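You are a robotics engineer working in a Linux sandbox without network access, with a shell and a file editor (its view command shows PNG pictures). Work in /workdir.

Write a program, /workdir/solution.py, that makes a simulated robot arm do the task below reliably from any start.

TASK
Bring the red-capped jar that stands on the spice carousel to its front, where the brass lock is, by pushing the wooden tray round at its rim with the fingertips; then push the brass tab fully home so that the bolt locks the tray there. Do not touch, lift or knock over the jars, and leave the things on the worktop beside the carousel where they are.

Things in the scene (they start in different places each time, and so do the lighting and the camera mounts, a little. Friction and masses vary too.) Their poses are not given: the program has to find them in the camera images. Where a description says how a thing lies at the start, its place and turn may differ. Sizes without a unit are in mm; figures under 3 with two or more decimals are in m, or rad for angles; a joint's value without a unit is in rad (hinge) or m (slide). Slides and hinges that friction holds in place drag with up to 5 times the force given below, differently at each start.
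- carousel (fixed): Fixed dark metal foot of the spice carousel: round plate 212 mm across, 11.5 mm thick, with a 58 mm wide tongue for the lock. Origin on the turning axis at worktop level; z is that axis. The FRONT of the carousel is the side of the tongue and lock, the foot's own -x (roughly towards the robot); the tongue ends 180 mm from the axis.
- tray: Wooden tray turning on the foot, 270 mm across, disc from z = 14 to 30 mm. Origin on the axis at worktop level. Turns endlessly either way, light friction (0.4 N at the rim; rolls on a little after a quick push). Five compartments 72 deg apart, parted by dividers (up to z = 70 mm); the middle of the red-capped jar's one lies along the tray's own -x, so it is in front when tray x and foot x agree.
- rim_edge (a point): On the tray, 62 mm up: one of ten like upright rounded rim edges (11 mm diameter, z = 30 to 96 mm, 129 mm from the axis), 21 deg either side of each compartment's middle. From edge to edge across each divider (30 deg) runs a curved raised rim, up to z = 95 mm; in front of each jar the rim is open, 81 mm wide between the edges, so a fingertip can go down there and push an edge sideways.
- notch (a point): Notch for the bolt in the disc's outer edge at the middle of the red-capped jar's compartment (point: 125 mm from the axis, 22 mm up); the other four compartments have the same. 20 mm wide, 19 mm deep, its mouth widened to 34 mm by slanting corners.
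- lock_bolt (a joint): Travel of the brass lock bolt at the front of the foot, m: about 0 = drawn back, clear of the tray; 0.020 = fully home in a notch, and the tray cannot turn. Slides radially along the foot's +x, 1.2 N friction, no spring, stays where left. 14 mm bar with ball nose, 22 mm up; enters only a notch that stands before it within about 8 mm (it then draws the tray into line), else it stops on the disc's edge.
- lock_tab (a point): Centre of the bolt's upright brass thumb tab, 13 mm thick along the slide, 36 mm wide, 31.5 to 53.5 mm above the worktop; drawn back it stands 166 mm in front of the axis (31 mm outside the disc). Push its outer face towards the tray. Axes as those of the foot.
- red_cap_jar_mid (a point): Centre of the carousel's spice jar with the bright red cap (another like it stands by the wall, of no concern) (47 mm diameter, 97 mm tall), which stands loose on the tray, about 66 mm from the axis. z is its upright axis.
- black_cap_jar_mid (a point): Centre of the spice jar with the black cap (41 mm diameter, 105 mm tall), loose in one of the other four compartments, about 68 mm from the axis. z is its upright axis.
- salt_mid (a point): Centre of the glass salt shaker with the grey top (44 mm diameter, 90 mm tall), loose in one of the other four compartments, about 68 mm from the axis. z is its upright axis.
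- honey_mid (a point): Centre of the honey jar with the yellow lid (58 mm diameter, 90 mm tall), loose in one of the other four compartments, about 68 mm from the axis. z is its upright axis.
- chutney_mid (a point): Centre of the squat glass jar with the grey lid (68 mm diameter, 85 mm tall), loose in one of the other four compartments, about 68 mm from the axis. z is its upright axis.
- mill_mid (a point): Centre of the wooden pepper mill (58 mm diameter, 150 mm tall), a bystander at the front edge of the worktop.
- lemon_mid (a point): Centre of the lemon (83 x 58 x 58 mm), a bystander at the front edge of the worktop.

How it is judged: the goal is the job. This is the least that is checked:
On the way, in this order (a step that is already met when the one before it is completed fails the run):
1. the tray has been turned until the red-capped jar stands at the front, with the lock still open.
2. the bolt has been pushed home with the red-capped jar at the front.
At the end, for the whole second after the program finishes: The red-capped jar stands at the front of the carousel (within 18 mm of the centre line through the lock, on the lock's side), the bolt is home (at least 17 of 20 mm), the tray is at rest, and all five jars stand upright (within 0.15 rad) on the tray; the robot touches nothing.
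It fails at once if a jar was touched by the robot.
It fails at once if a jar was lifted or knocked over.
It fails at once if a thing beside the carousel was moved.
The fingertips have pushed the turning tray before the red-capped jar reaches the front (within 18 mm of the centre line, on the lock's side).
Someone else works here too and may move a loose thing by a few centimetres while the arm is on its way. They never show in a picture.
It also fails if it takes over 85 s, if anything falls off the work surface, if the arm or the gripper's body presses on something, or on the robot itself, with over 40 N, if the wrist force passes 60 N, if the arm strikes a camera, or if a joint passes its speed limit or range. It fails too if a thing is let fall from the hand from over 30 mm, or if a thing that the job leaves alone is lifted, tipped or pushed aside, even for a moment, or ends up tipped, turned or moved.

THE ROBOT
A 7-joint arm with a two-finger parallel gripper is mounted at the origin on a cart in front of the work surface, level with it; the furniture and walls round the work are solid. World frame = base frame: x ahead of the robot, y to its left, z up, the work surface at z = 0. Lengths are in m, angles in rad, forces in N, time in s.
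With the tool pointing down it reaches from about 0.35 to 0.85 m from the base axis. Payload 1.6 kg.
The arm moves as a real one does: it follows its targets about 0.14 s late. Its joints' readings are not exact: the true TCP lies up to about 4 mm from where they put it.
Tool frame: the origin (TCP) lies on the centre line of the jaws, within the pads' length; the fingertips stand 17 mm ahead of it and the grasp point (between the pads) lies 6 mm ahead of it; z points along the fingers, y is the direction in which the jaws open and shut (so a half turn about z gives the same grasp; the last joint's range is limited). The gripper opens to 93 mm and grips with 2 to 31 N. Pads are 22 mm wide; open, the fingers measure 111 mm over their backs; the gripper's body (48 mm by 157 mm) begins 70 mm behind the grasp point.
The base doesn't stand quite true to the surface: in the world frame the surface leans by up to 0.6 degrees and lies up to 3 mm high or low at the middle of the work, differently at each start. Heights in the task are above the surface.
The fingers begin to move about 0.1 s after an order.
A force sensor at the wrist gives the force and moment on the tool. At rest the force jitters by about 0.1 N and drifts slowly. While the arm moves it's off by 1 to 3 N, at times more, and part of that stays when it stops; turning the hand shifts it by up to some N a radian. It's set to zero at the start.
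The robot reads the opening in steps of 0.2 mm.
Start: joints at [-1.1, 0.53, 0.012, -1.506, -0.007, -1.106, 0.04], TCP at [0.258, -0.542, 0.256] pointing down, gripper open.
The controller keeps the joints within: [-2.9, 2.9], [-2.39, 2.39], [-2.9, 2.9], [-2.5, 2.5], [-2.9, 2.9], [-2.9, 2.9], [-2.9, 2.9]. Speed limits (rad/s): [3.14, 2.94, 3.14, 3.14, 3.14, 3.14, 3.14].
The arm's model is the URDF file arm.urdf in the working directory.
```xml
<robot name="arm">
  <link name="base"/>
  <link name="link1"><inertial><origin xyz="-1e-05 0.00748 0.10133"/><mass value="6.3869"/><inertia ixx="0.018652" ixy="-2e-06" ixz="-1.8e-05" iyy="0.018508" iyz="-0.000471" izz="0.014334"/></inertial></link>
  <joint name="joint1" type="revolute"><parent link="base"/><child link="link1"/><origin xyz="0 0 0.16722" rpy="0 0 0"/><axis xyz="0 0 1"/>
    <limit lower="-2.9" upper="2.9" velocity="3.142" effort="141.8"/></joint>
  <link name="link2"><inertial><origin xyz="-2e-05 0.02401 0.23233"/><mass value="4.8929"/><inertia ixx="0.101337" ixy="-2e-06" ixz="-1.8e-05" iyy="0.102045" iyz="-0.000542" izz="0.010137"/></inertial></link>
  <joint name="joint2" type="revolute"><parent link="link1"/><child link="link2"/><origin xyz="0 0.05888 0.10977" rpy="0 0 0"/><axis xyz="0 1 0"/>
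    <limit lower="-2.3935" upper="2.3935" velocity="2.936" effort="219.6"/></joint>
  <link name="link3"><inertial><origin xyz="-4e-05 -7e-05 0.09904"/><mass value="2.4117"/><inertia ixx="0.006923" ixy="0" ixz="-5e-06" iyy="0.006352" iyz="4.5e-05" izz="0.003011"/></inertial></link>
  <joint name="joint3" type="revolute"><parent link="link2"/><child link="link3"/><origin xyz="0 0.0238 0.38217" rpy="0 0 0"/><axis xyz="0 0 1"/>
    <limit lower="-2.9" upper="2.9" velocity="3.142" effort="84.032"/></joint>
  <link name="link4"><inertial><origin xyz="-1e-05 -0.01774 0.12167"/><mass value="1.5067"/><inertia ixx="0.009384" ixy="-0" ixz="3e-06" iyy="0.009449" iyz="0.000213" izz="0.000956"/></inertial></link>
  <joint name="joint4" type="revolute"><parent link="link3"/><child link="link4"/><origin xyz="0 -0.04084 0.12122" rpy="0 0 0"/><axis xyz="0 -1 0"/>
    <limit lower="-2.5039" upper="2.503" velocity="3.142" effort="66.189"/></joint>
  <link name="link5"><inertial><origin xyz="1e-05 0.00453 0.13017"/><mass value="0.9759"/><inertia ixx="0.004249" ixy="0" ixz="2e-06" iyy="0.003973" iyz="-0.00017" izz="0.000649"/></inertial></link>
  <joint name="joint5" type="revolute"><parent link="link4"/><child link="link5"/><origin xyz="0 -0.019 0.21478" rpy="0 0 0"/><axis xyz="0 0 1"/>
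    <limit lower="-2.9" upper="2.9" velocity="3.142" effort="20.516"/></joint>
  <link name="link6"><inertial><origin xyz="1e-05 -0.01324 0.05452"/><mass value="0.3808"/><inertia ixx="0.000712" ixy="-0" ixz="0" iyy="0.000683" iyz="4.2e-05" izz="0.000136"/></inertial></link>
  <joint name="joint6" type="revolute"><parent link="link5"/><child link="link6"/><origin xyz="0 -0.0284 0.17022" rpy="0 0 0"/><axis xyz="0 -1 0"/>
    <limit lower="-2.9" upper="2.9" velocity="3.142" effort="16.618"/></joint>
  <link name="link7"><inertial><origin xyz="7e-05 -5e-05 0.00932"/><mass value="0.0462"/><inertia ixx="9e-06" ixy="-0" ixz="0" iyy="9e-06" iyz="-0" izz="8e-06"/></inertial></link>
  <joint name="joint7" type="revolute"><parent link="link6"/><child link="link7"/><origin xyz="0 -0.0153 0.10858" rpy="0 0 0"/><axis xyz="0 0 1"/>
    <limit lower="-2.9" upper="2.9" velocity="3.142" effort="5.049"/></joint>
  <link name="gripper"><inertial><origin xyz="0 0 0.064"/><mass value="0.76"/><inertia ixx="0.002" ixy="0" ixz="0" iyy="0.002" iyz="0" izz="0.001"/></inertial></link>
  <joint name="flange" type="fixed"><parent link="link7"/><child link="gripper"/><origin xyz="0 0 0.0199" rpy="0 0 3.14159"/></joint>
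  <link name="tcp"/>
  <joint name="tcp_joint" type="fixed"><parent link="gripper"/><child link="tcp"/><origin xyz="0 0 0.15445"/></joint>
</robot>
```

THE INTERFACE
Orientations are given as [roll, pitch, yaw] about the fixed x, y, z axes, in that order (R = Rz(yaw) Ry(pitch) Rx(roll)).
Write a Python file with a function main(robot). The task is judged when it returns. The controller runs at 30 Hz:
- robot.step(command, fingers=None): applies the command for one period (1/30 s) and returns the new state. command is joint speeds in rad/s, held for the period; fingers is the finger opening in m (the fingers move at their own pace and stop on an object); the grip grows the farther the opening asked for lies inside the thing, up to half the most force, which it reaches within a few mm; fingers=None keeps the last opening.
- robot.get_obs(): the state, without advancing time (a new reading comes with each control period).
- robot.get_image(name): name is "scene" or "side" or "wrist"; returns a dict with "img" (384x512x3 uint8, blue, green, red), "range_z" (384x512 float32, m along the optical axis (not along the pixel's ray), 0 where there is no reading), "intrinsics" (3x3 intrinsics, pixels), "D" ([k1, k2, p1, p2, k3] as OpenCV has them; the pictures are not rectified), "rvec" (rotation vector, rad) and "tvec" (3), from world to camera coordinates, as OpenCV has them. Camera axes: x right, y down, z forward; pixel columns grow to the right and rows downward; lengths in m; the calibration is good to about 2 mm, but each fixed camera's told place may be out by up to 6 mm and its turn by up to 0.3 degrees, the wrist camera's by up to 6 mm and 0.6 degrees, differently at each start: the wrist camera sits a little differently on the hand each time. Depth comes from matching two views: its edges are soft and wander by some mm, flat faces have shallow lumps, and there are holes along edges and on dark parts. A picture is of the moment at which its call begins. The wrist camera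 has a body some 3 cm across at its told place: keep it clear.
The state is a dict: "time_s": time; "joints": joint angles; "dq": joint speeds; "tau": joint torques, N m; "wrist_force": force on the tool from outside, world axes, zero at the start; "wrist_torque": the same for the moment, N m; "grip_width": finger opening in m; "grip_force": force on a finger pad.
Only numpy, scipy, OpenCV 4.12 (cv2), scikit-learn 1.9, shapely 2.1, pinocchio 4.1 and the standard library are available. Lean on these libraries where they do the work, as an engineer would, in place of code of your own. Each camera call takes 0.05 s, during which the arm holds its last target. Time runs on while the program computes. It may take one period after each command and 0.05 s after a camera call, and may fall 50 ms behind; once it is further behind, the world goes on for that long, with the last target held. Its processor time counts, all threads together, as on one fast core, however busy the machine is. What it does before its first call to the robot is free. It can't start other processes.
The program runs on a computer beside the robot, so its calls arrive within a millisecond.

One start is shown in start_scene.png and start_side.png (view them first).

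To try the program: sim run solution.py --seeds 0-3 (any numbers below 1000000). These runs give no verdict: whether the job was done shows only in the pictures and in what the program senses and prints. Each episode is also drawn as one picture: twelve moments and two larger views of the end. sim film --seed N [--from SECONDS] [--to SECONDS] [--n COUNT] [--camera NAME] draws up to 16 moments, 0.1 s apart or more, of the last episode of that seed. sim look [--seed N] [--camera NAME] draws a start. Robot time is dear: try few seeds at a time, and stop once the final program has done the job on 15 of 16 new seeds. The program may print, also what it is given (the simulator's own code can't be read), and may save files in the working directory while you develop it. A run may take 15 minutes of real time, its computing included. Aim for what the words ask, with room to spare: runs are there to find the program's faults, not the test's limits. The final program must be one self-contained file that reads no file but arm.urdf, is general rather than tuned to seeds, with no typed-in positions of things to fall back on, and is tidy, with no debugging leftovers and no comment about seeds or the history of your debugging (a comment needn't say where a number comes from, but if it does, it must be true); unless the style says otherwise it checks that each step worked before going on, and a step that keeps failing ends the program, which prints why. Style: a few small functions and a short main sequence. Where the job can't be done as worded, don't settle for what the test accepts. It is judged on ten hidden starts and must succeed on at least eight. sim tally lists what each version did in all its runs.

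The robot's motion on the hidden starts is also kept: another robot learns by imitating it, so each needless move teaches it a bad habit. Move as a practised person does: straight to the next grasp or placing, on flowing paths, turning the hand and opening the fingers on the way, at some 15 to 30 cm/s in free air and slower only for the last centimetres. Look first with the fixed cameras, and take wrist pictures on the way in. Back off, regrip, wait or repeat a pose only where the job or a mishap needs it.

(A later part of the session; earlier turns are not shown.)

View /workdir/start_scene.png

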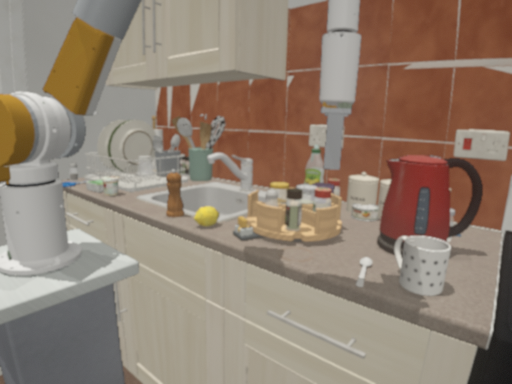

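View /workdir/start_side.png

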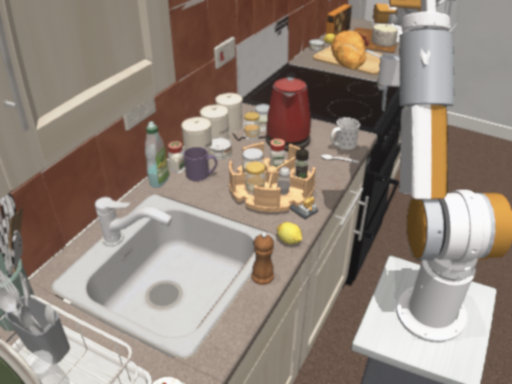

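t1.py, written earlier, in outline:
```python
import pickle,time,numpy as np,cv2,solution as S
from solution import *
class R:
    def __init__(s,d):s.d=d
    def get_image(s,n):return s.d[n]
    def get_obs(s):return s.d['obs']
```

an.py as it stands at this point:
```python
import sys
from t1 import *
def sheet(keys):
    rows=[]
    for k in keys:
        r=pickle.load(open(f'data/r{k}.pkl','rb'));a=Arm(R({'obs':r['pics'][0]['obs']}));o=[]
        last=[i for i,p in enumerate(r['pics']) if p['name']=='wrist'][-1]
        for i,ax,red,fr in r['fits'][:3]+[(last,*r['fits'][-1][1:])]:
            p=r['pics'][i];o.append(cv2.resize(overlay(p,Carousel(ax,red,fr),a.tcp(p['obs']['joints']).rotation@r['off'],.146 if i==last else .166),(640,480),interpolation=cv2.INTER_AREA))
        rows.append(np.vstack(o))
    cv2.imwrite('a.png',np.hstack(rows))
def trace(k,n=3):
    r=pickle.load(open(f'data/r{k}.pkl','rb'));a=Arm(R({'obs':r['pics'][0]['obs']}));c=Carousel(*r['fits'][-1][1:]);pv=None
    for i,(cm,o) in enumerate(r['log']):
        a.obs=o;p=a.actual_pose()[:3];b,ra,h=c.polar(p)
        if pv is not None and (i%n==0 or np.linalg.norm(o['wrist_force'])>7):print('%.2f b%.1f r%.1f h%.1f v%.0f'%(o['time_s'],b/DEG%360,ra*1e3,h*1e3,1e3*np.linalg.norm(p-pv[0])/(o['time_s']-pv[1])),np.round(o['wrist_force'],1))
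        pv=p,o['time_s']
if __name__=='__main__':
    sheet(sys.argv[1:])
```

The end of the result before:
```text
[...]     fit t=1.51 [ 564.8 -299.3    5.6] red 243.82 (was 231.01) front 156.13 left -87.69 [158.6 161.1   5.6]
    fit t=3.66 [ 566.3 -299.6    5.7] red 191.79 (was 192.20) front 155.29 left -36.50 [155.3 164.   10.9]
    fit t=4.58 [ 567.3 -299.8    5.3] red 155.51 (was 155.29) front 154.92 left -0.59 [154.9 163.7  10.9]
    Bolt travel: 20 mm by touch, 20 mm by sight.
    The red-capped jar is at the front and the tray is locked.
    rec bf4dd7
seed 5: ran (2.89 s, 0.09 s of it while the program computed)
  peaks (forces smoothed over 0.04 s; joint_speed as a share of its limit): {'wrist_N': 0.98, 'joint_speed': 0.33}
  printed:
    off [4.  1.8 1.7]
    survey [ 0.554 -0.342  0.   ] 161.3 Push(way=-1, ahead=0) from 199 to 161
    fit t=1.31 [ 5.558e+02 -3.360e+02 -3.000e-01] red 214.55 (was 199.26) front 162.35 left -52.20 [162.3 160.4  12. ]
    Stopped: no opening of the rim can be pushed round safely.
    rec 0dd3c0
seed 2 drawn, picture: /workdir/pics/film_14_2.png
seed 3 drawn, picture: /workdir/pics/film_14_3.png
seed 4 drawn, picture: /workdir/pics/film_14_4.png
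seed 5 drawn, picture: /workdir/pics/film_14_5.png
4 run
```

```bash
cd /workdir; cat > t2.py <<'E'
from t1 import *
o=[]
for k in ('8910d8','0dd3c0','987554'):
    r=pickle.load(open(f'data/r{k}.pkl','rb'));a=Arm(R({'obs':r['pics'][0]['obs']}))
    i,ax,red,fr=r['fits'][0];p=r['pics'][i];c=Carousel(ax,red,fr);w=a.tcp(p['obs']['joints']).rotation@r['off']
    V=cloud(p,3);P=V.points-w;push=Push(-1,0)
    bearing, radius, height = c.polar(P);along = push.way * wrap(bearing - push.opening(c))
    m=((along > ENTRY - 6 * DEG) & (along < CONTACT - 2 * DEG) & (height > PUSH_HEIGHT - 0.005)& (height < 0.14) & (np.abs(radius - RIM_RADIUS) < FINGER_HALF_WIDTH + 0.004))
    print(k,m.sum(),np.c_[along[m]/DEG,radius[m],height[m],V.hsv[m]][:25])
    im=overlay(p,c,w)
    if m.any():
      for u in cv2.projectPoints(V.points[m],p['rvec'],p['tvec'],p['intrinsics'],p['D'])[0][:,0]:cv2.circle(im,tuple((u*2).astype(int).tolist()),2,(0,255,0),-1)
    o.append(im[:,150:800])
cv2.imwrite('a.png',np.hstack(o))
E
python t2.py
```

View /workdir/a.png

```text
8910d8 30 [[ -1.3164   0.1143   0.1267  10.     102.     233.    ]
 [  0.5543   0.1143   0.1261  13.      82.     235.    ]
 [ -0.2073   0.115    0.1266  13.      75.     235.    ]
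 [ -0.9569   0.1157   0.1271  11.      90.     233.    ]
 [ -1.5933   0.1164   0.1262   9.     104.     231.    ]
 [  2.1928   0.1144   0.1281  10.     107.     231.    ]
 [  1.5446   0.115    0.1273  11.     103.     232.    ]
 [  0.8431   0.1157   0.1271  11.      93.     233.    ]
 [  0.1438   0.1163   0.1269  12.      80.     234.    ]
 [ -0.5165   0.117    0.1263  10.      97.     231.    ]
 [ -1.2095   0.1178   0.1262   8.     114.     229.    ]
 [ -1.873    0.1185   0.1259   9.     112.     230.    ]
 [  4.8906   0.1144   0.1199  11.      96.     229.    ]
 [  3.7227   0.1151   0.1237   9.     106.     234.    ]
 [  2.7971   0.1157   0.1256   9.     113.     232.    ]
 [  1.9305   0.1164   0.127    9.     110.     230.    ]
 [  1.1457   0.1171   0.1277   9.     113.     231.    ]
 [  0.4774   0.1177   0.1273   9.     109.     229.    ]
 [ -0.1564   0.1184   0.1265   8.     117.     214.    ]
 [ -0.7008   0.1191   0.1246   8.     125.     192.    ]
 [ -1.1277   0.1198   0.1211  14.     128.     216.    ]
 [ -1.2028   0.1206   0.1126  14.     128.     132.    ]
 [  6.3646   0.1165   0.1014  21.      76.     235.    ]
 [  4.3119   0.1171   0.1138  16.      85.     203.    ]
 [  3.0441   0.1178   0.119   15.      98.     166.    ]]
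0dd3c0 37 [[ -0.9297   0.1142   0.079   16.      64.     103.    ]
 [  0.6207   0.1141   0.0939  36.      50.     189.    ]
 [  0.2553   0.1147   0.0841  19.      59.     104.    ]
 [  0.2277   0.1149   0.0633  48.      89.      63.    ]
 [  2.1278   0.114    0.1052  15.      57.     138.    ]
 [  1.8126   0.1146   0.0964  46.      82.     143.    ]
 [  1.4442   0.1152   0.0878  31.      49.     119.    ]
 [  1.3828   0.1156   0.0705  30.      85.      87.    ]
 [  3.214    0.1142   0.1207   3.     190.     102.    ]
 [  3.2292   0.1145   0.108   10.      76.     121.    ]
 [  3.0772   0.115    0.097   25.      35.     233.    ]
 [  2.7822   0.1156   0.0876  22.      55.     102.    ]
 [  2.5866   0.1162   0.0749  29.      87.      88.    ]
 [  4.2989   0.1147   0.1222   3.     198.      90.    ]
 [  4.1038   0.1152   0.1139   8.      97.     129.    ]
 [  4.0524   0.1161   0.0886  21.      60.     102.    ]
 [  3.9729   0.1166   0.0748  28.      90.      85.    ]
 [  6.0002   0.1144   0.1246   6.     126.     235.    ]
 [  5.6941   0.115    0.1189   2.     201.      85.    ]
 [  5.3924   0.1156   0.1126  11.      75.     133.    ]
 [  5.3573   0.1166   0.0888  23.      59.     100.    ]
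 [  7.8114   0.1141   0.1255  12.      93.     247.    ]
 [  7.4591   0.1147   0.1208   5.     145.     160.    ]
 [  7.241    0.1153   0.114    3.     186.      93.    ]
 [  7.408    0.1157   0.1013  23.      36.     175.    ]]
987554 0 []
```

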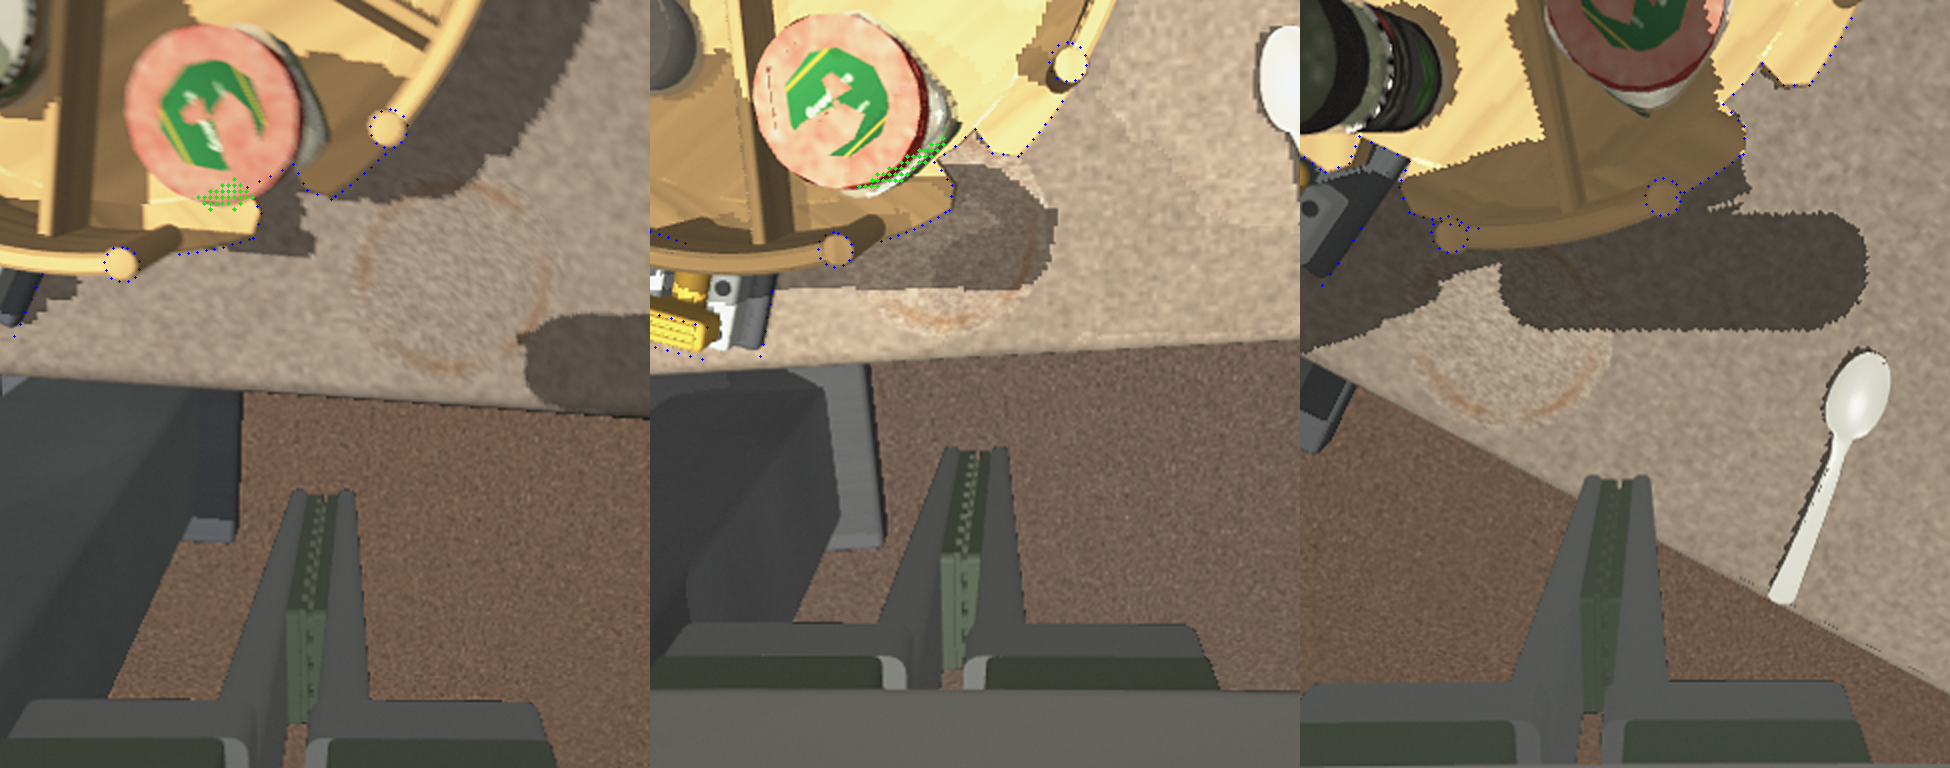

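```bash
cd /workdir; sim film --seed 5 --from 0 --to 1.6 --n 16 --camera side; sim film --seed 2 --from 0 --to 1.6 --n 16 --camera side; cat > t3.py <<'E'
from t1 import *
import glob
for k in ('90e251','60afc8','8910d8','987554','bf4dd7','0dd3c0'):
    r=pickle.load(open(f'data/r{k}.pkl','rb'));a=Arm(R({'obs':r['pics'][0]['obs']}))
    i,ax,red,fr=r['fits'][0];c=Carousel(ax,red,fr);out=[]
    for p in r['pics'][1:3]:
        V=cloud(p,1,is_red);b,ra,h=c.polar(V.points);m=(ra<.14)&(h>.09)&(h<.14)
        d=V.points[m]-V.eye;q=V.eye+d*((ax[2]+.119-V.eye[2])/d[:,2:]) if p['name']=='side' else V.points[m]
        x=np.median(q,0);u=(x-V.eye)[:2];x[:2]+=.017*u/np.linalg.norm(u);b,ra,h=c.polar(x);out+=[wrap(b-red)/DEG,ra*1e3]
    print(k,'fixed',np.round(out),end=' wrist ')
    for i,ax,red,fr in r['fits']:
        c=Carousel(ax,red,fr);p=r['pics'][i];V=cloud(p,2);P=V.points-a.tcp(p['obs']['joints']).rotation@r['off']
        b,ra,h=c.polar(P);m=(abs(wrap(b-red))<.6)&(h>.122)&(h<.132)&(ra<.125)&(V.hsv[:,1]>50)
        if m.sum()>100:
            (x,y),R_=cv2.minEnclosingCircle(P[m,:2].astype(np.float32)*1e3);b,ra,h=c.polar(np.array([x/1e3,y/1e3,0]));print(np.round([wrap(b-red)/DEG,ra*1e3,R_]),end=' ')
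    print()
E
python t3.py
```

```text
picture: /workdir/pics/part_0_5.png
picture: /workdir/pics/part_1_2.png
90e251 fixed [-14.  81.   7.  92.] wrist [-14.  84.  26.] [-11.  91.  24.] [-11.  92.  25.] 
60afc8 fixed [-2. 70.  7. 70.] wrist 
8910d8 fixed [  1. 107.  -8.  91.] wrist [ 3. 99. 23.] 
987554 fixed [-11.  82. -11.  88.] wrist [-12.  85.  21.] [-8. 89. 31.] [-9. 81. 24.] 
bf4dd7 fixed [ -5.  85. -14.  70.] wrist [-3. 82. 21.] [-2. 80. 23.] [-2. 80. 23.] 
0dd3c0 fixed [ -8.  95. -15.  97.] wrist [-8. 92. 23.]
```

View /workdir/pics/part_0_5.png

```bash
cd /workdir; python an.py 987554 bf4dd7; python -c "
from an import *;trace('987554')" | awk 'NR%1==0' | head -90
```

View /workdir/a.png

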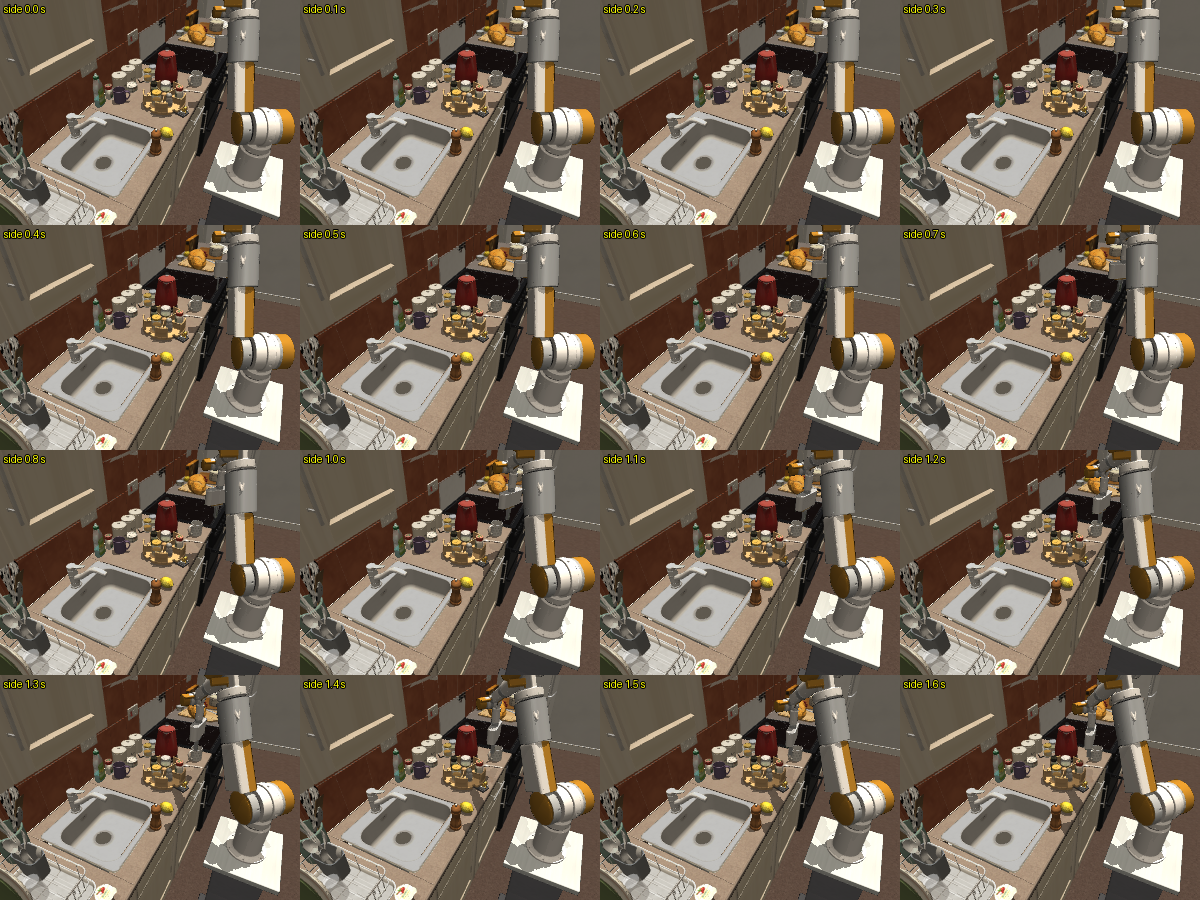

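```text
0.39 b214.9 r402.6 h240.3 v13 [-0.2 -0.1 -0.3]
0.49 b215.0 r398.9 h240.3 v52 [-0.7 -1.1  0.1]
0.59 b215.2 r389.6 h240.2 v116 [-1.   0.6 -0.2]
0.69 b215.6 r373.7 h240.0 v183 [-0.3  0.1  0.2]
0.79 b216.1 r352.4 h238.7 v227 [-1.1  0.4 -1.4]
0.89 b216.7 r329.3 h236.6 v236 [-0.2  1.9 -0.6]
0.99 b217.4 r306.2 h234.0 v235 [-0.   0.4 -0.3]
1.09 b218.3 r283.3 h230.7 v235 [ 0.6 -0.3 -1.1]
1.19 b219.3 r260.7 h226.5 v235 [-0.2 -0.6 -0.6]
1.29 b220.6 r238.3 h221.2 v236 [-0.4 -0.1 -0.1]
1.39 b222.0 r216.3 h214.5 v237 [-1.3 -0.2  0.9]
1.49 b223.8 r194.9 h206.0 v240 [-0.1  0.2 -1.1]
1.64 b227.0 r165.1 h188.3 v240 [-0.1  0.2 -0.1]
1.74 b228.4 r153.5 h177.8 v141 [ 0.1 -1.   0.6]
1.84 b232.3 r143.3 h168.8 v192 [-0.9 -1.8  0.4]
1.94 b239.5 r134.9 h156.6 v240 [ 0.6 -1.9 -0. ]
2.04 b246.5 r130.6 h141.5 v213 [-1.2 -0.7  0.4]
2.14 b250.6 r129.1 h125.9 v165 [-0.6 -0.7  0.1]
2.24 b252.1 r129.1 h111.8 v141 [ 0.  -0.3  0.5]
2.34 b252.5 r129.4 h95.8 v169 [-0.2 -0.1 -0.4]
2.44 b251.8 r129.0 h79.7 v150 [-0.6 -1.2  0. ]
2.54 b249.9 r128.2 h69.4 v99 [-0.6 -0.6 -0.3]
2.64 b245.8 r128.1 h65.3 v104 [ 0.6  0.4 -1.6]
2.74 b242.2 r128.4 h66.3 v66 [-0.4  0.1 -0. ]
2.84 b240.5 r128.6 h67.7 v31 [ 0.3 -0.6  0.1]
2.94 b238.4 r128.7 h67.4 v53 [ 0.  -1.1 -0.1]
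3.04 b235.4 r128.7 h66.9 v75 [-0.1 -1.6  0.4]
3.14 b231.3 r128.7 h66.8 v98 [-0.3 -0.7  0.4]
3.24 b226.2 r129.3 h66.8 v122 [ 1.1 -1.3 -0.4]
3.34 b220.2 r129.6 h66.8 v145 [ 0.3 -1.7 -1.1]
3.44 b213.1 r129.7 h66.9 v164 [-1.  -0.6 -0.3]
3.54 b205.8 r129.8 h67.2 v166 [-0.8  0.3 -0.7]
3.64 b198.5 r129.7 h67.3 v165 [ 0.4 -1.4 -0.2]
3.79 b187.6 r129.8 h67.4 v162 [ 0.2  1.4 -0.2]
3.89 b182.7 r129.7 h67.6 v102 [-2.  -2.4  0.3]
3.99 b177.1 r129.5 h67.2 v138 [ 0.  -1.3  0.8]
4.09 b171.2 r129.5 h67.0 v128 [-0.1 -0.2  0.5]
4.19 b166.2 r129.4 h67.0 v104 [ 0.2  0.1 -0.4]
4.29 b162.3 r129.4 h66.9 v79 [ 0.7 -0.3  0.5]
4.39 b159.5 r129.4 h66.8 v55 [-0.4 -0.4  0.2]
4.49 b157.8 r129.4 h66.7 v30 [-0.2  0.2  0.3]
4.74 b157.0 r129.4 h66.7 v0 [-0.5 -0.3  0.2]
4.84 b157.1 r129.5 h66.9 v11 [-0.1  0.6 -0.8]
4.94 b158.8 r132.5 h68.3 v74 [-0.3  0.1 -0.7]
5.04 b160.9 r142.3 h71.1 v137 [ 0.6 -0.3 -0.6]
5.14 b161.9 r159.3 h74.8 v185 [-0.2  0.3  0.1]
5.24 b163.5 r174.4 h78.2 v149 [-0.1 -0.5  0.8]
5.34 b166.7 r184.4 h79.3 v142 [-0.8  0.2  0.4]
5.44 b169.9 r190.7 h76.5 v114 [-0.6 -0.4  1. ]
5.54 b171.6 r193.8 h68.3 v112 [ 0.  -0.3 -0.4]
5.64 b171.9 r194.8 h54.5 v149 [-0.3 -0.4 -0. ]
5.74 b171.7 r195.5 h42.5 v96 [-0.9  0.6 -0.6]
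5.84 b171.7 r190.9 h39.5 v72 [-0.9 -0.3 -0.6]
5.94 b172.0 r184.1 h41.3 v63 [ 0.1  0.4 -0.2]
6.04 b171.9 r181.6 h42.2 v14 [-4.4 -1.9 -0.8]
6.14 b172.0 r178.6 h42.1 v35 [-4.  -0.4  1.8]
6.24 b172.0 r174.8 h42.0 v38 [-4.2  0.8  3.1]
6.34 b172.0 r171.2 h41.8 v35 [-3.9  0.4  2.5]
6.44 b172.0 r167.8 h41.7 v34 [-3.8  0.3  2.6]
6.54 b172.0 r164.5 h41.6 v33 [-4.   0.4  2.7]
6.58 b172.0 r163.7 h41.6 v23 [-8.4 -0.2  4.2]
6.61 b171.9 r163.7 h41.5 v4 [-10.1  -1.4   7.1]
6.64 b172.0 r163.7 h41.4 v3 [-11.6   0.4   9.4]
6.67 b172.0 r163.7 h41.3 v2 [-13.3   0.8  10.9]
6.71 b172.0 r163.6 h41.3 v2 [-15.3   0.8  12.1]
6.74 b172.0 r163.6 h41.2 v1 [-16.7   1.4  14.2]
6.78 b172.0 r163.6 h41.2 v2 [-17.3   2.1  14.9]
6.81 b172.0 r163.6 h41.1 v3 [-16.    2.3  13.4]
6.84 b172.0 r163.7 h41.0 v1 [-15.    1.6  12.7]
6.88 b172.0 r163.7 h41.0 v2 [-10.4   2.1   8.5]
6.94 b172.0 r164.1 h41.9 v21 [ 0.4 -0.1 -0.8]
7.04 b171.5 r172.6 h48.6 v147 [ 0.2 -0.7 -1.2]
7.14 b171.6 r182.0 h63.5 v181 [-0.1  0.3 -1.5]
7.24 b171.9 r184.4 h79.1 v138 [ 0.2 -0.   0.1]
7.34 b171.9 r185.6 h86.3 v41 [-0.4 -0.2  0.6]
```

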